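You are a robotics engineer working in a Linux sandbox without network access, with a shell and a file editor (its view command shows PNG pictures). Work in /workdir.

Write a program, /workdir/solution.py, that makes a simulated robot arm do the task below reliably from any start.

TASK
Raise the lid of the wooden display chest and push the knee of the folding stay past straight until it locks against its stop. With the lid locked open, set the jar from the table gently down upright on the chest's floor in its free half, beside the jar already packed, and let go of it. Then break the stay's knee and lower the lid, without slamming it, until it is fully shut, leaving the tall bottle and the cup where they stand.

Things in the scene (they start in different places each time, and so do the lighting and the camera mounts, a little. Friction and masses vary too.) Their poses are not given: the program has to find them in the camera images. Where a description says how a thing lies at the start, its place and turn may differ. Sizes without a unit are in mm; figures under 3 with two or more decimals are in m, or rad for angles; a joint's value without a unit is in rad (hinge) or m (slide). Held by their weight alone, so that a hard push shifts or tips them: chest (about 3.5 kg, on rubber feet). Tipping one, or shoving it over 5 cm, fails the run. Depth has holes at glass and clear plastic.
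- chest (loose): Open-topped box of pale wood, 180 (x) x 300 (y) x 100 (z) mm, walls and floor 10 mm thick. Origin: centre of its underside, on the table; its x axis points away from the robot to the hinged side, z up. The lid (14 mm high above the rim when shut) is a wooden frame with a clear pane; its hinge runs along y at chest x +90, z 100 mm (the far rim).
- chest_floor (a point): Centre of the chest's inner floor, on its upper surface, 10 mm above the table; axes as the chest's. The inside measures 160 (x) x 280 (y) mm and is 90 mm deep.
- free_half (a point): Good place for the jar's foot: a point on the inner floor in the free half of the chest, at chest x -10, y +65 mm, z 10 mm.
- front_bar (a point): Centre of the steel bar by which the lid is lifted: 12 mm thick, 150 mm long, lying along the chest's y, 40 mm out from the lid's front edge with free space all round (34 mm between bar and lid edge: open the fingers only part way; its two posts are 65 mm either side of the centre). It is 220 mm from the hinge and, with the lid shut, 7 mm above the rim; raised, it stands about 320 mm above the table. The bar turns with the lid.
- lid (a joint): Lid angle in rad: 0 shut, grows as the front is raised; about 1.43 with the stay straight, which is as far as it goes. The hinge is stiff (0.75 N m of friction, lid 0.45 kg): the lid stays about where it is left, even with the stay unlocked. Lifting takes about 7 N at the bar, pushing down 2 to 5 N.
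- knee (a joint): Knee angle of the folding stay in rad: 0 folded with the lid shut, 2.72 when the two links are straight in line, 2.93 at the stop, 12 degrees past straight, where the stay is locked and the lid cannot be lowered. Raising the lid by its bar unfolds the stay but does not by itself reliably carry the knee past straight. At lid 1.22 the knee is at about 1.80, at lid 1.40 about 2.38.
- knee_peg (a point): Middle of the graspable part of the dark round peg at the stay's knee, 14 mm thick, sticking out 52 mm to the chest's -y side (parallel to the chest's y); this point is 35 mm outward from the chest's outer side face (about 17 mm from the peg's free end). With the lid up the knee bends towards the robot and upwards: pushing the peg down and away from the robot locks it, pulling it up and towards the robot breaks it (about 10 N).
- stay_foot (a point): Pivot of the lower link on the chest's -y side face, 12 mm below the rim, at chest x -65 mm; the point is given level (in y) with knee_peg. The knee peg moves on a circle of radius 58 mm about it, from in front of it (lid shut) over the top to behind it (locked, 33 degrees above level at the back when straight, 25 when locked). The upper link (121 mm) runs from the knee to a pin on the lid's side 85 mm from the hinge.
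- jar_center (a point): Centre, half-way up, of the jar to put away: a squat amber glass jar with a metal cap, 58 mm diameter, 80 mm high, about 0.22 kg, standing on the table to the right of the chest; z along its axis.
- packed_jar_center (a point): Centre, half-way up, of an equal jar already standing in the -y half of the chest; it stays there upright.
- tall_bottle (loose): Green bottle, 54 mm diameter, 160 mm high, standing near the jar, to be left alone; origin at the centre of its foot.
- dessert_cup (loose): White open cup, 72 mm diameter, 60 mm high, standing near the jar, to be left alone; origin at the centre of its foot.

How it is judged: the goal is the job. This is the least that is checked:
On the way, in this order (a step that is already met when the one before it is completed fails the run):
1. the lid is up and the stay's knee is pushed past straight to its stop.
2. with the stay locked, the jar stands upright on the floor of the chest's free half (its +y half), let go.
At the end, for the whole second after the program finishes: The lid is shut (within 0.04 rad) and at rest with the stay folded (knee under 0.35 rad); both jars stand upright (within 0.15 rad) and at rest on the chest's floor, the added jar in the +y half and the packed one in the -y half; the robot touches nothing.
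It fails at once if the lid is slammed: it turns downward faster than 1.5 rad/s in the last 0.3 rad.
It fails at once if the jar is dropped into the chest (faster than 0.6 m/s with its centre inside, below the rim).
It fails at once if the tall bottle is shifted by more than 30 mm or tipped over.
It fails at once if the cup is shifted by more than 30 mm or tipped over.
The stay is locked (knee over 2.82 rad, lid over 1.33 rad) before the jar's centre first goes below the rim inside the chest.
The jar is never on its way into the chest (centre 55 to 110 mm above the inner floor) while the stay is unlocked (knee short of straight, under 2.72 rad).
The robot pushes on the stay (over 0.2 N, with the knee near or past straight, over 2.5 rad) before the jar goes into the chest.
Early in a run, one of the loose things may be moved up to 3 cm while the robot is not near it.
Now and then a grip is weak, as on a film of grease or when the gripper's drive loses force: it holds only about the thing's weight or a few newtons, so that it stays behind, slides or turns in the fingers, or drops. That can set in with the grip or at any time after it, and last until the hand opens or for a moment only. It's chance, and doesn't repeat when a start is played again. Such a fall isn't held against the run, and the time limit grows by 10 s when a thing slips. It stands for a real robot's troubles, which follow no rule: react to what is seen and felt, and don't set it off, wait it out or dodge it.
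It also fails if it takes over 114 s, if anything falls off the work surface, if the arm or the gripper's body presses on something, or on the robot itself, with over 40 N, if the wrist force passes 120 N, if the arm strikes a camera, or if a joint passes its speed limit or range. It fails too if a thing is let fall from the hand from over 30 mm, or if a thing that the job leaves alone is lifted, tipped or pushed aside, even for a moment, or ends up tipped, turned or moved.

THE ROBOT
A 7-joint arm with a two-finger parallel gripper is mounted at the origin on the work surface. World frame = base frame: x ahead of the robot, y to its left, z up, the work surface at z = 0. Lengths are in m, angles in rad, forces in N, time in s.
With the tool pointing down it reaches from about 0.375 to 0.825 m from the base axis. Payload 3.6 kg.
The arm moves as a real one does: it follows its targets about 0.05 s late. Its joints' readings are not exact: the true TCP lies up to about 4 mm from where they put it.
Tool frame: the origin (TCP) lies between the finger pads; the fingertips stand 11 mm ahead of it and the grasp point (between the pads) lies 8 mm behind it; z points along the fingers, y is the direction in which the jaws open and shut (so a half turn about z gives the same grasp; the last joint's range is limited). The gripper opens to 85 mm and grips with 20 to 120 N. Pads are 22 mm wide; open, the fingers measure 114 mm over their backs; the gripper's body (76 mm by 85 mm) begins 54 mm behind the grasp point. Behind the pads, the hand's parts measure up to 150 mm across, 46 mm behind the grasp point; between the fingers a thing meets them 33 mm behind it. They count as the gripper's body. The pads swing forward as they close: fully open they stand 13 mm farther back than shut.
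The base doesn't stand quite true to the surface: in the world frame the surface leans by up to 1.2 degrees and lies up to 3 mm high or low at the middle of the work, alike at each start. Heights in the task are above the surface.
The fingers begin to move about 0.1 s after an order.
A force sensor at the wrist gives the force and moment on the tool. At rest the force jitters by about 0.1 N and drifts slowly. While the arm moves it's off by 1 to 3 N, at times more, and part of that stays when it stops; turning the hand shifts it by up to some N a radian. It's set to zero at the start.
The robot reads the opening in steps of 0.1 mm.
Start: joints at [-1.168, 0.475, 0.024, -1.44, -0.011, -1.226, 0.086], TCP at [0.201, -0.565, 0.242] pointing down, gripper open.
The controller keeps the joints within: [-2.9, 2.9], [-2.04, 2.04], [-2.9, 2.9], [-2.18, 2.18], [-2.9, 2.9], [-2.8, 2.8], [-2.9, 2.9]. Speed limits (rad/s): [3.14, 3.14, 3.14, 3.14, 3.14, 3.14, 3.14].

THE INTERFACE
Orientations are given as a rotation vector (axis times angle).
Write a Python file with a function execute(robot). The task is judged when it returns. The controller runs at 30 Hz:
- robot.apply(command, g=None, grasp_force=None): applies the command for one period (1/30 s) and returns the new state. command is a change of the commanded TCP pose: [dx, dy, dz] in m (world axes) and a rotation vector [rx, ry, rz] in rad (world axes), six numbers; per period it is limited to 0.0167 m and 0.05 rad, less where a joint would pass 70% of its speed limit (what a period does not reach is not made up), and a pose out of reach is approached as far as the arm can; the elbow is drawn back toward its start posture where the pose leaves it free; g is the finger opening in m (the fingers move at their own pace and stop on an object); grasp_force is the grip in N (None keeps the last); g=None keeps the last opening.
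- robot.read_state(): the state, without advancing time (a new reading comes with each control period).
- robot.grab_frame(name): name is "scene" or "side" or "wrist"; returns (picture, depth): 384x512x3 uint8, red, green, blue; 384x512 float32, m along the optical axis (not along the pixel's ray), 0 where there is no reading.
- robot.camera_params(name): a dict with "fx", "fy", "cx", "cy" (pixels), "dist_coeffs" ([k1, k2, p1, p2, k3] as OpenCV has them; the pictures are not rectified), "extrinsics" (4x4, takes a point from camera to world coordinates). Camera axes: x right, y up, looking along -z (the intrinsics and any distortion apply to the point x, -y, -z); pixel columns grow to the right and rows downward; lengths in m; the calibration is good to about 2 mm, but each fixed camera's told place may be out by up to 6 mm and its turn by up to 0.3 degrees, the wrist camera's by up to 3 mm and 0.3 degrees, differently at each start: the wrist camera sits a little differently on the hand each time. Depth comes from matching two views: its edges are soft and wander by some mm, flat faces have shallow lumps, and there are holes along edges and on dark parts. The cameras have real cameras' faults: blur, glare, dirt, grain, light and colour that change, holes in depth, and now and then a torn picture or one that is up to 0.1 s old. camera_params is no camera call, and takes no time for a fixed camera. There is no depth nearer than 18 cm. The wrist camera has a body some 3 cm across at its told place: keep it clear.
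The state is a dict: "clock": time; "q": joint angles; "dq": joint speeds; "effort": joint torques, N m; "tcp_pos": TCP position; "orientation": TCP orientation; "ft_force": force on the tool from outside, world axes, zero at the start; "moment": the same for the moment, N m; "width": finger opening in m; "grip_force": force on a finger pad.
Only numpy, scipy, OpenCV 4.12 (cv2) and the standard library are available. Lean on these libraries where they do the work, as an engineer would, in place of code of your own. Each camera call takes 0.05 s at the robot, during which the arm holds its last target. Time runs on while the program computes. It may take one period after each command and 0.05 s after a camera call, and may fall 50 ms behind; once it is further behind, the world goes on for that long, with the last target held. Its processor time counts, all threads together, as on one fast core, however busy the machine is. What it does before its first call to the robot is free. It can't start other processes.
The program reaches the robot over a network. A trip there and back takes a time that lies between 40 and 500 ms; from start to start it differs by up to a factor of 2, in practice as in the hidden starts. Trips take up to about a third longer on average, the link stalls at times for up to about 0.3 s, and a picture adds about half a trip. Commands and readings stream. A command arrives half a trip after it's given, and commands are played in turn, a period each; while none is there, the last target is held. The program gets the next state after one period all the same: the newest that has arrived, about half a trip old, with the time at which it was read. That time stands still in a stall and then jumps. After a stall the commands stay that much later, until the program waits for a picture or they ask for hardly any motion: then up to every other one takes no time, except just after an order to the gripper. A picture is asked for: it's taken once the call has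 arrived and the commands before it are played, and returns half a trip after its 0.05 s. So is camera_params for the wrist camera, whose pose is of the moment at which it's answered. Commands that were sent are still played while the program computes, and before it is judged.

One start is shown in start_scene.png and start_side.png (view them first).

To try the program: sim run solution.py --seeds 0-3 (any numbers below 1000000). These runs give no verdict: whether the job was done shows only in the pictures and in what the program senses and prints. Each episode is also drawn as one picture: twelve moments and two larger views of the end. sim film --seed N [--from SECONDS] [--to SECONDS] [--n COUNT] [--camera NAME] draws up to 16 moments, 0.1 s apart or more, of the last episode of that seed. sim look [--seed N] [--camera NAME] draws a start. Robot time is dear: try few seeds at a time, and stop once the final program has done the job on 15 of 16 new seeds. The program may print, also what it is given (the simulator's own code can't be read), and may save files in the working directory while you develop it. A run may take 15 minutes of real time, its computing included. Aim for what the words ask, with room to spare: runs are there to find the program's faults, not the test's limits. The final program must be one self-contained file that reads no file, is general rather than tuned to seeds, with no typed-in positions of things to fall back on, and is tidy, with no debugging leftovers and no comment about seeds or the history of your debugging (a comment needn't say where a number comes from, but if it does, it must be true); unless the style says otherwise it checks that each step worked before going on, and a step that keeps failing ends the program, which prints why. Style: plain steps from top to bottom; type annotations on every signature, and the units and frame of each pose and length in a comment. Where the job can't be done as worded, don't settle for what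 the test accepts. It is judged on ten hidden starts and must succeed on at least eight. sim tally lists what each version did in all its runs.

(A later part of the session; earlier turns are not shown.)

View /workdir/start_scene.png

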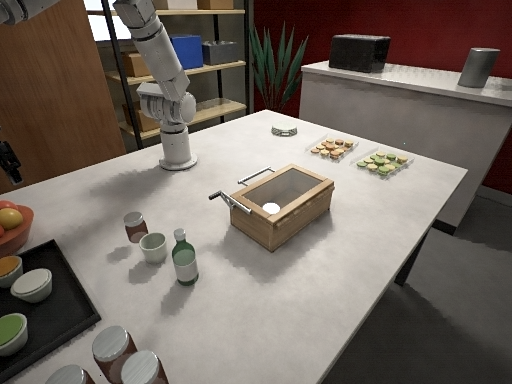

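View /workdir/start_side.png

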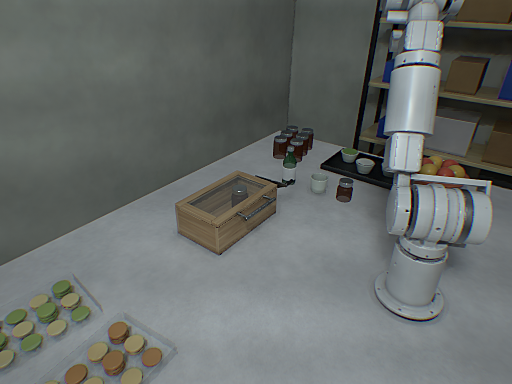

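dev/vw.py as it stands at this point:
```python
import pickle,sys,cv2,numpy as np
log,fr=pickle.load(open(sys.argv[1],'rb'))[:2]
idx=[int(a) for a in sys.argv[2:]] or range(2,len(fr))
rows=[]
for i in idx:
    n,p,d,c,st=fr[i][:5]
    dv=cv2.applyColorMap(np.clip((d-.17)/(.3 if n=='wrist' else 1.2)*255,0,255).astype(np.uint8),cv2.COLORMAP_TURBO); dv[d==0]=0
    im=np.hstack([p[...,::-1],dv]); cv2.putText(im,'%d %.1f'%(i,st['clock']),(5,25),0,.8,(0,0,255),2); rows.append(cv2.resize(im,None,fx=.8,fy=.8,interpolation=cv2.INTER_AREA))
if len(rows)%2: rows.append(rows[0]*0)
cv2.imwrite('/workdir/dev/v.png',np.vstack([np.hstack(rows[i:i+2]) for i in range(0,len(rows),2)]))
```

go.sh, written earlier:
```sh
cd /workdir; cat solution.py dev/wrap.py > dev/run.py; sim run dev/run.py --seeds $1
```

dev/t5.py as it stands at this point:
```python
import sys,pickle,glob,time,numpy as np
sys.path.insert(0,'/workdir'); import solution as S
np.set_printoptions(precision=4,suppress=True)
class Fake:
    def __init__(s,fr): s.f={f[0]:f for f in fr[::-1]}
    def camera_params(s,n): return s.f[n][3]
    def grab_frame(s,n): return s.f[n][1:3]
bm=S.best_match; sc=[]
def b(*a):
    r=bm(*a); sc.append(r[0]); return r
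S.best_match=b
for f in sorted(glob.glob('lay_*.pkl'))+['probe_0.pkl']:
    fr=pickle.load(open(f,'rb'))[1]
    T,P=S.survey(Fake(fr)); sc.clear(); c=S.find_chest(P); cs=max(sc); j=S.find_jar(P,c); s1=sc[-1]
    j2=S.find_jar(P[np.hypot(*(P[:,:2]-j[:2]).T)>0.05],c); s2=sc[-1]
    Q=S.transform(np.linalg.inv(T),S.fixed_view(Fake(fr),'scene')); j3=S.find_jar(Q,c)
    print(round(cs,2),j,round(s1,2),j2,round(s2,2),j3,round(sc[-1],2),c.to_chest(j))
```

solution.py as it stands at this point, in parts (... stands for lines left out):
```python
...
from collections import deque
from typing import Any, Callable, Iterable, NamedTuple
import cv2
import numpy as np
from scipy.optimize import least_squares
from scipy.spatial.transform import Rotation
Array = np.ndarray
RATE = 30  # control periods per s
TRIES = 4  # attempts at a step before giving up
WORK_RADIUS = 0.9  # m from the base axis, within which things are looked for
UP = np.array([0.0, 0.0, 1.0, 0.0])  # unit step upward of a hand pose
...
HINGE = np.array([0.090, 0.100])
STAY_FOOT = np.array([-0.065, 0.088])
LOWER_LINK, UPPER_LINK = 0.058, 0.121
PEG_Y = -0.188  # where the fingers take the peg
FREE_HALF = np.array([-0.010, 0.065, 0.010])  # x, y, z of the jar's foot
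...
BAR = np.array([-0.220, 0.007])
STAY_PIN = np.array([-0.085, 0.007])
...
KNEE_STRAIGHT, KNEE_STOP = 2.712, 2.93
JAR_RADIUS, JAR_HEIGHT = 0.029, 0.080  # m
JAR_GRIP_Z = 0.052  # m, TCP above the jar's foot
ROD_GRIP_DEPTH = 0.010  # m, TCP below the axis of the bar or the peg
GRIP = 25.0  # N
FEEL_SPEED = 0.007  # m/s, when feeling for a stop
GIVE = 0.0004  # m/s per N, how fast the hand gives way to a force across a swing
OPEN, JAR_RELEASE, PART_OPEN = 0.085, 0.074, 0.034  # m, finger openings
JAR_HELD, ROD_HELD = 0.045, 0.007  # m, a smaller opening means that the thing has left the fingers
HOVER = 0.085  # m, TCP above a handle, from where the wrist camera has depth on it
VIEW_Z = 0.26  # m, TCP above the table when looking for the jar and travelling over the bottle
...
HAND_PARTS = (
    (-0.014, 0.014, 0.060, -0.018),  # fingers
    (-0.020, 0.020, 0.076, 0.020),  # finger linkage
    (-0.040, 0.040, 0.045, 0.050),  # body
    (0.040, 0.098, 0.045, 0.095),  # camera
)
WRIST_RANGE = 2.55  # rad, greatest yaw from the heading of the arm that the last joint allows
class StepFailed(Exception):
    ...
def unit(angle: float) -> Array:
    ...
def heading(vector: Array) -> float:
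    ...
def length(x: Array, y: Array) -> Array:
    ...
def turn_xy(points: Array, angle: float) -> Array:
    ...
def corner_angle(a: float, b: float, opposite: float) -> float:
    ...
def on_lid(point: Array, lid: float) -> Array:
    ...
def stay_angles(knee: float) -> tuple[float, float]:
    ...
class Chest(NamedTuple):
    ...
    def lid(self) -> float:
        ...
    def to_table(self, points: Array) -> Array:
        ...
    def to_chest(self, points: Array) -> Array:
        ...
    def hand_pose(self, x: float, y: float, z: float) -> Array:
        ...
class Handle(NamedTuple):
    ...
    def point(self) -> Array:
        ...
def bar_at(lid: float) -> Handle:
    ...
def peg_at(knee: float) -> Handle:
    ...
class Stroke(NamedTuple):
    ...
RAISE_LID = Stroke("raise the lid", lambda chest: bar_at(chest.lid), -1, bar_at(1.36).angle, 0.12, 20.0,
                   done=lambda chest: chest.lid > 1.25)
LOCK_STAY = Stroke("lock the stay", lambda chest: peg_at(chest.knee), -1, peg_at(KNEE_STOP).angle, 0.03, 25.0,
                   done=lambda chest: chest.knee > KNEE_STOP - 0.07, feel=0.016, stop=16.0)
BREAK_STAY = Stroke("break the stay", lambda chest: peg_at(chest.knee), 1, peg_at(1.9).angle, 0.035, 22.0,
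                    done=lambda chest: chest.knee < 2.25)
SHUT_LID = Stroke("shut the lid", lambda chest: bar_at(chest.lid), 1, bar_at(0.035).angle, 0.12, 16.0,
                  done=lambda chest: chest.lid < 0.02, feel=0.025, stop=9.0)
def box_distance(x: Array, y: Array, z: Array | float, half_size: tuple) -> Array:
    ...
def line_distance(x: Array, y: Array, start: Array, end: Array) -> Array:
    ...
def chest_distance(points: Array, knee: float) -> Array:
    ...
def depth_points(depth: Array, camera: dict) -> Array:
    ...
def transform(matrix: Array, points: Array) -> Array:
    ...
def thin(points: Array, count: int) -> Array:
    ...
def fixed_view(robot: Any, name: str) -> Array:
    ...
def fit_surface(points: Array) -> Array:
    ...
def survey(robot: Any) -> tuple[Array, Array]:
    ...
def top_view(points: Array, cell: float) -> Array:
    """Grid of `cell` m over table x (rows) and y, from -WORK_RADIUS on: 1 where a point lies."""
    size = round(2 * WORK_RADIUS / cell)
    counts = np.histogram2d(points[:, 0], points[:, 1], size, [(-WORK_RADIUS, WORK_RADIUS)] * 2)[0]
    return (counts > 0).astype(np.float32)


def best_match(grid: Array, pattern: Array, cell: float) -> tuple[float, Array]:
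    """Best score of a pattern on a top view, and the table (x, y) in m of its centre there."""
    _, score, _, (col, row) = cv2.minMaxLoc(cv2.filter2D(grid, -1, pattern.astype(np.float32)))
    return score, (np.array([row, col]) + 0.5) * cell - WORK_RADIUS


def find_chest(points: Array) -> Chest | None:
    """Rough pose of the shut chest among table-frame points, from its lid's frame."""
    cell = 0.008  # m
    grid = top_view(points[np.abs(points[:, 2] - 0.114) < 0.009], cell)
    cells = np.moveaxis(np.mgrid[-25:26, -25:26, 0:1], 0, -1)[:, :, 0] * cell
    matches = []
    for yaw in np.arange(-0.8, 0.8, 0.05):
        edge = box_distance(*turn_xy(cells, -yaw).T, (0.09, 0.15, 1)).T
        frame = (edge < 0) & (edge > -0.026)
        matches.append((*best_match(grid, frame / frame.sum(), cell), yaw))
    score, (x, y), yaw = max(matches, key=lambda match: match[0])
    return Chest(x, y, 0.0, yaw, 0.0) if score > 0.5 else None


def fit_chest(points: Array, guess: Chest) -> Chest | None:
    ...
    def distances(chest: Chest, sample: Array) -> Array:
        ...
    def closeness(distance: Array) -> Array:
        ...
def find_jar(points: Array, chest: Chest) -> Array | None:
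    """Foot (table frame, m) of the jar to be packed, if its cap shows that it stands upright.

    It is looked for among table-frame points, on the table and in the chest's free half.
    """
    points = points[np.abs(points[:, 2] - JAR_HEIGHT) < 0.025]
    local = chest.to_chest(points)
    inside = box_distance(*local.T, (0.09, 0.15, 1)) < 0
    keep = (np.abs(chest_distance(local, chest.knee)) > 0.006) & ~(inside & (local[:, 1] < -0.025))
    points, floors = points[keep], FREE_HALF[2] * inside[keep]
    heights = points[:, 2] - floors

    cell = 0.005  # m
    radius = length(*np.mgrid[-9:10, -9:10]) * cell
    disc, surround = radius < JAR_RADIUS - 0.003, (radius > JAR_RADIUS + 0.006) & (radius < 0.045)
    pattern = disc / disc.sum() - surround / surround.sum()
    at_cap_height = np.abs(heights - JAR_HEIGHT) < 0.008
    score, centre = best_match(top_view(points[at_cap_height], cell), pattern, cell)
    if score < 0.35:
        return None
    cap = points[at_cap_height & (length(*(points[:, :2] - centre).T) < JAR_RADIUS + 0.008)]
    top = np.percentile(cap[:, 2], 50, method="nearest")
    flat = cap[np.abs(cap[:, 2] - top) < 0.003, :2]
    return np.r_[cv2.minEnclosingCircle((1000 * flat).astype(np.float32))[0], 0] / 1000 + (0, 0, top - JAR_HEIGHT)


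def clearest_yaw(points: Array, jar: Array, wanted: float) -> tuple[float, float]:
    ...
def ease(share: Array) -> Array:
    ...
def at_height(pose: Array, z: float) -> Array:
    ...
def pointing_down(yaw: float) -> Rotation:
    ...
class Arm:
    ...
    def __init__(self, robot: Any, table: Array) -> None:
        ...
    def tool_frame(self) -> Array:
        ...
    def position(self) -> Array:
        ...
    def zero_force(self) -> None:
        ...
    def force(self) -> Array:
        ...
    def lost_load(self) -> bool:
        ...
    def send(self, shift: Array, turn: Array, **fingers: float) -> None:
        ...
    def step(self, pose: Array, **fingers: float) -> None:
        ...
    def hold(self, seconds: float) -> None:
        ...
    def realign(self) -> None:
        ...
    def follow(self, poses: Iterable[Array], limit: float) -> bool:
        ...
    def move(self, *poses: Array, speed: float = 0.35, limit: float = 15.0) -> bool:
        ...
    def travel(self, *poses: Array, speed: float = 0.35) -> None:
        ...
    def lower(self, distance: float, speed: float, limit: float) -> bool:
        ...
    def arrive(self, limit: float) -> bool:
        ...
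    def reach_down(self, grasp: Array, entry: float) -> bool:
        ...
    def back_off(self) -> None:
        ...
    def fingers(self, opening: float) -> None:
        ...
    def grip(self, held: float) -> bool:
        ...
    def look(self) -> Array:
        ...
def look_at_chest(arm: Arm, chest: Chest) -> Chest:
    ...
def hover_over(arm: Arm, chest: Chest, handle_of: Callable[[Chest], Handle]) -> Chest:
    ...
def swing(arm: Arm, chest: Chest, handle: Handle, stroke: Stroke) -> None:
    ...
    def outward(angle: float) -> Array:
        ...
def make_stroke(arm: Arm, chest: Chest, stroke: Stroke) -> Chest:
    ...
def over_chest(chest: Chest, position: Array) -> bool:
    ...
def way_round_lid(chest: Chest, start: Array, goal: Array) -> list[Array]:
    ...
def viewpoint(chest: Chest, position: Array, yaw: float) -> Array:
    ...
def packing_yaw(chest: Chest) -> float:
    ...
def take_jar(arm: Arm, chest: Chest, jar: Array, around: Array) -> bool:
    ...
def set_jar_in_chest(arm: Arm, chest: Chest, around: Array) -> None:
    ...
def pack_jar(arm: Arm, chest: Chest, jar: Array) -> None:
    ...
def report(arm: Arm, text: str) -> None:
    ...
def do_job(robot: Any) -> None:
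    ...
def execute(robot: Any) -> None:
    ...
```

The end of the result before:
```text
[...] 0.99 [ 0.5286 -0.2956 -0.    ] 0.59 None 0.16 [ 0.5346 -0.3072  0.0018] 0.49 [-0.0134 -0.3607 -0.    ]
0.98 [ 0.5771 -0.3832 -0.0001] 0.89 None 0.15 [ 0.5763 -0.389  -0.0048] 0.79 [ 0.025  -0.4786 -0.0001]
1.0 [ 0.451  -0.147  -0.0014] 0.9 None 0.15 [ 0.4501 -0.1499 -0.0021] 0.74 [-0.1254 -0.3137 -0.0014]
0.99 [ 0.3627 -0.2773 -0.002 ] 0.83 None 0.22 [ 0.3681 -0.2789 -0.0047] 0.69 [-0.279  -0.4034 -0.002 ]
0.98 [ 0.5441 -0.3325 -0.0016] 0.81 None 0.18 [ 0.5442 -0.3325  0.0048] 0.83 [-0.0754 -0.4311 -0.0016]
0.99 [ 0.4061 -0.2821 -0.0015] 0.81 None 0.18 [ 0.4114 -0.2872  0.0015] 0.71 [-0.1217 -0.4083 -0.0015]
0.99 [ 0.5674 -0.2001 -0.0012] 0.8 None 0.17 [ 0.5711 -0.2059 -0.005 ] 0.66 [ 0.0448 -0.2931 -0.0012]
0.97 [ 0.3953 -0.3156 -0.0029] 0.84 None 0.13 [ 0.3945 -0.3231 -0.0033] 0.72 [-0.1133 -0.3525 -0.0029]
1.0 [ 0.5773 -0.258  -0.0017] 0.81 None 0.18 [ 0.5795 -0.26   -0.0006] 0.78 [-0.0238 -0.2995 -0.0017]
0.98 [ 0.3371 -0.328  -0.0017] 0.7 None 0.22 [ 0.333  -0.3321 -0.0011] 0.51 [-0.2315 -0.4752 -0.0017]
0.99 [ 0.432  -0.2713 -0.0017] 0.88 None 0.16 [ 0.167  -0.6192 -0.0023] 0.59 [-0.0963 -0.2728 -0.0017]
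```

```bash
cd /workdir && python3 - <<'E'
s=open('solution.py').read()
a=s.index('def best_match'); b=s.index('def find_chest')
s=s[:a]+'''def coverage(grid: Array, shape: Array) -> Array:
    """The share of a shape's cells that a top view fills, with the shape centred on each cell."""
    return cv2.filter2D(grid, -1, (shape / shape.sum()).astype(np.float32))


def peak(scores: Array, cell: float) -> tuple[float, Array]:
    """The best score on a top view's grid, and its table (x, y) in m."""
    _, score, _, (col, row) = cv2.minMaxLoc(scores)
    return score, (np.array([row, col]) + 0.5) * cell - WORK_RADIUS


'''+s[b:]
s=s.replace('''        frame = (edge < 0) & (edge > -0.026)
        matches.append((*best_match(grid, frame / frame.sum(), cell), yaw))''','''        matches.append((*peak(coverage(grid, (edge < 0) & (edge > -0.026)), cell), yaw))''')
s=s.replace("points = points[np.abs(points[:, 2] - JAR_HEIGHT) < 0.025]","points = points[np.abs(points[:, 2] - JAR_HEIGHT) < 0.045]")
s=s.replace('''    points, floors = points[keep], FREE_HALF[2] * inside[keep]
    heights = points[:, 2] - floors

    cell''','''    at_cap_height = keep & (np.abs(points[:, 2] - FREE_HALF[2] * inside - JAR_HEIGHT) < 0.008)

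    # The cap is a disc at its height with nothing close around it.
    cell''')
a=s.index('    disc, surround ='); b=s.index('    if score < 0.35')
s=s[:a]+'''    disc, around = radius < JAR_RADIUS - 0.003, (radius > JAR_RADIUS + 0.006) & (radius < 0.045)
    score, centre = peak(coverage(top_view(points[at_cap_height], cell), disc)
                         - coverage(top_view(points[keep], cell), around), cell)
'''+s[b:]
open('solution.py','w').write(s)
E
cd dev; sed -i 's/S.best_match/S.peak/g' t5.py; OPENBLAS_NUM_THREADS=1 python3 t5.py
```

```text
0.98 [ 0.4802 -0.2683 -0.0008] 0.79 None 0.12 [ 0.4818 -0.2673 -0.0026] 0.69 [-0.1419 -0.2776 -0.0008]
0.98 [ 0.4913 -0.3907 -0.0014] 0.86 None 0.15 [ 0.4911 -0.3964 -0.0013] 0.84 [-0.0715 -0.4561 -0.0014]
1.0 [ 0.5066 -0.2511 -0.0025] 0.81 None 0.08 [ 0.5091 -0.2562 -0.0009] 0.77 [-0.0756 -0.5176 -0.0025]
0.99 [ 0.575  -0.2964 -0.0019] 0.96 None 0.12 [ 0.575  -0.3005  0.0002] 0.87 [ 0.0406 -0.334  -0.0019]
0.99 [ 0.5286 -0.2956 -0.    ] 0.55 None 0.12 [ 0.5346 -0.3072  0.0018] 0.49 [-0.0134 -0.3607 -0.    ]
0.98 [ 0.5771 -0.3832 -0.0001] 0.89 None 0.1 [ 0.5763 -0.389  -0.0048] 0.77 [ 0.025  -0.4786 -0.0001]
1.0 [ 0.451  -0.147  -0.0014] 0.85 None 0.1 [ 0.4501 -0.1499 -0.0021] 0.72 [-0.1254 -0.3137 -0.0014]
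0.99 [ 0.3627 -0.2773 -0.002 ] 0.82 None 0.13 [ 0.3681 -0.2789 -0.0047] 0.69 [-0.279  -0.4034 -0.002 ]
0.98 [ 0.5441 -0.3325 -0.0016] 0.79 None 0.16 [ 0.5442 -0.3325  0.0048] 0.83 [-0.0754 -0.4311 -0.0016]
0.99 [ 0.4061 -0.2821 -0.0015] 0.78 None 0.09 [ 0.4114 -0.2872  0.0015] 0.7 [-0.1217 -0.4083 -0.0015]
0.99 [ 0.5674 -0.2001 -0.0012] 0.74 None 0.17 [ 0.5711 -0.2059 -0.005 ] 0.64 [ 0.0448 -0.2931 -0.0012]
0.97 [ 0.3953 -0.3156 -0.0029] 0.82 None 0.1 [ 0.3945 -0.3231 -0.0033] 0.7 [-0.1133 -0.3525 -0.0029]
1.0 [ 0.5773 -0.258  -0.0017] 0.77 None 0.14 [ 0.5795 -0.26   -0.0006] 0.78 [-0.0238 -0.2995 -0.0017]
0.98 [ 0.3371 -0.328  -0.0017] 0.66 None 0.22 [ 0.333  -0.3321 -0.0011] 0.51 [-0.2315 -0.4752 -0.0017]
0.99 [ 0.432  -0.2713 -0.0017] 0.85 None 0.11 [ 0.432  -0.273   0.0052] 0.59 [-0.0963 -0.2728 -0.0017]
```

```bash
cd /workdir/dev && cat >> t5.py <<'E'
print('decoys')
W=S.transform(np.linalg.inv(T)@fr[2][3]['extrinsics'],S.depth_points(fr[2][2],fr[2][3]))
for A in (Q[np.hypot(*(Q[:,:2]-j[:2]).T)>0.05],W):
    for dz in (-.015,-.01,-.005,0,.005,.01,.015):
        print(dz,S.find_jar(A+[0,0,dz],c),round(sc[-1],2))
E
OPENBLAS_NUM_THREADS=1 python3 t5.py | sed -n '/decoys/,$p'; cd ..; time bash dev/go.sh 1-4
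```

```text
decoys
-0.015 None 0.13
-0.01 None 0.09
-0.005 [ 0.1684 -0.621  -0.0064] 0.54
0 [ 0.1661 -0.622  -0.0023] 0.56
0.005 [ 0.1661 -0.622   0.0023] 0.55
0.01 [ 0.4606 -0.6899 -0.0068] 0.79
0.015 [ 0.2656 -0.6535 -0.0023] 0.82
-0.015 None 0.0
-0.01 None 0.0
-0.005 None 0.0
0 None 0.0
0.005 None 0.33
0.01 [-0.0121 -0.6092 -0.0008] 0.36
0.015 [ 0.3591 -0.6164 -0.0076] 0.47
seed 1: ran (71.18 s, 0.22 s of it while the program computed)
  peaks (forces smoothed over 0.04 s; joint_speed as a share of its limit): {'wrist_N': 31.62, 'joint_speed': 0.66}
  printed:
     14.9 s  raise the lid: lid at 1.353 rad, knee at 2.15 rad
     25.4 s  lock the stay: lid at 1.424 rad, knee at 2.91 rad
     29.8 s  take the jar at x 0.527, y -0.260 m, with 27 mm to spare
     43.5 s  the jar stands in the chest at x -0.013, y 0.063 m
     56.8 s  break the stay: lid at 1.306 rad, knee at 2.00 rad
     69.7 s  shut the lid: lid at 0.009 rad, knee at 0.01 rad
    Done: the jar is packed and the lid is shut.
    log /workdir/dev/logs/7317344.pkl t 69.6583
seed 2: ran (73.29 s, 0.13 s of it while the program computed)
  peaks (forces smoothed over 0.04 s; joint_speed as a share of its limit): {'wrist_N': 32.0, 'joint_speed': 0.56}
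  printed:
     14.3 s  raise the lid: lid at 1.342 rad, knee at 2.11 rad
     25.3 s  lock the stay: lid at 1.422 rad, knee at 2.92 rad
     30.0 s  take the jar at x 0.499, y -0.389 m, with 1 mm to spare
     46.7 s  the jar stands in the chest at x -0.007, y 0.066 m
     59.8 s  break the stay: lid at 1.312 rad, knee at 2.02 rad
     71.8 s  shut the lid: lid at 0.015 rad, knee at 0.01 rad
    Done: the jar is packed and the lid is shut.
    log /workdir/dev/logs/7315495.pkl t 71.7667
seed 3: ran (75.82 s, 0.06 s of it while the program computed)
  peaks (forces smoothed over 0.04 s; joint_speed as a share of its limit): {'wrist_N': 27.43, 'joint_speed': 0.48}
  printed:
     13.9 s  raise the lid: lid at 1.336 rad, knee at 2.09 rad
     24.0 s  lock the stay: lid at 1.432 rad, knee at 2.63 rad
     31.4 s  lock the stay: lid at 1.422 rad, knee at 2.93 rad
     37.3 s  take the jar at x 0.501, y -0.267 m, with 17 mm to spare
     50.4 s  the jar stands in the chest at x -0.008, y 0.062 m
     62.8 s  break the stay: lid at 1.315 rad, knee at 2.03 rad
     74.4 s  shut the lid: lid at 0.012 rad, knee at 0.01 rad
    Done: the jar is packed and the lid is shut.
    log /workdir/dev/logs/7324361.pkl t 74.3667
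seed 4: ran (69.93 s, 0.13 s of it while the program computed)
  peaks (forces smoothed over 0.04 s; joint_speed as a share of its limit): {'wrist_N': 26.89, 'joint_speed': 0.47}
  printed:
     13.7 s  raise the lid: lid at 1.351 rad, knee at 2.14 rad
     24.0 s  lock the stay: lid at 1.424 rad, knee at 2.90 rad
     30.1 s  take the jar at x 0.595, y -0.304 m, with 30 mm to spare
     44.2 s  the jar stands in the chest at x -0.007, y 0.065 m
     56.9 s  break the stay: lid at 1.314 rad, knee at 2.03 rad
     68.5 s  shut the lid: lid at 0.009 rad, knee at 0.01 rad
    Done: the jar is packed and the lid is shut.
    log /workdir/dev/logs/7312557.pkl t 68.4667
seed 1 drawn, picture: /workdir/pics/film_20_1.png
seed 2 drawn, picture: /workdir/pics/film_20_2.png
seed 3 drawn, picture: /workdir/pics/film_20_3.png
seed 4 drawn, picture: /workdir/pics/film_20_4.png
4 run

real	2m9.643s
user	0m0.048s
sys	0m0.018s
```

```bash
cd /workdir/dev && python3 - <<'E'
import subprocess,cv2,numpy as np
ims=[]
for a in (['logs/7324361.pkl','17','24','25','31'],['logs/7315495.pkl','66','71.5','38','46']):
    subprocess.run(['python3','tr.py']+a); ims.append(cv2.imread('v.png'))
cv2.imwrite('v1.png',np.vstack(ims))
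E
python3 vw.py logs/7315495.pkl 2 6 7 8 9 13
```

View /workdir/dev/v1.png

View /workdir/dev/v.png

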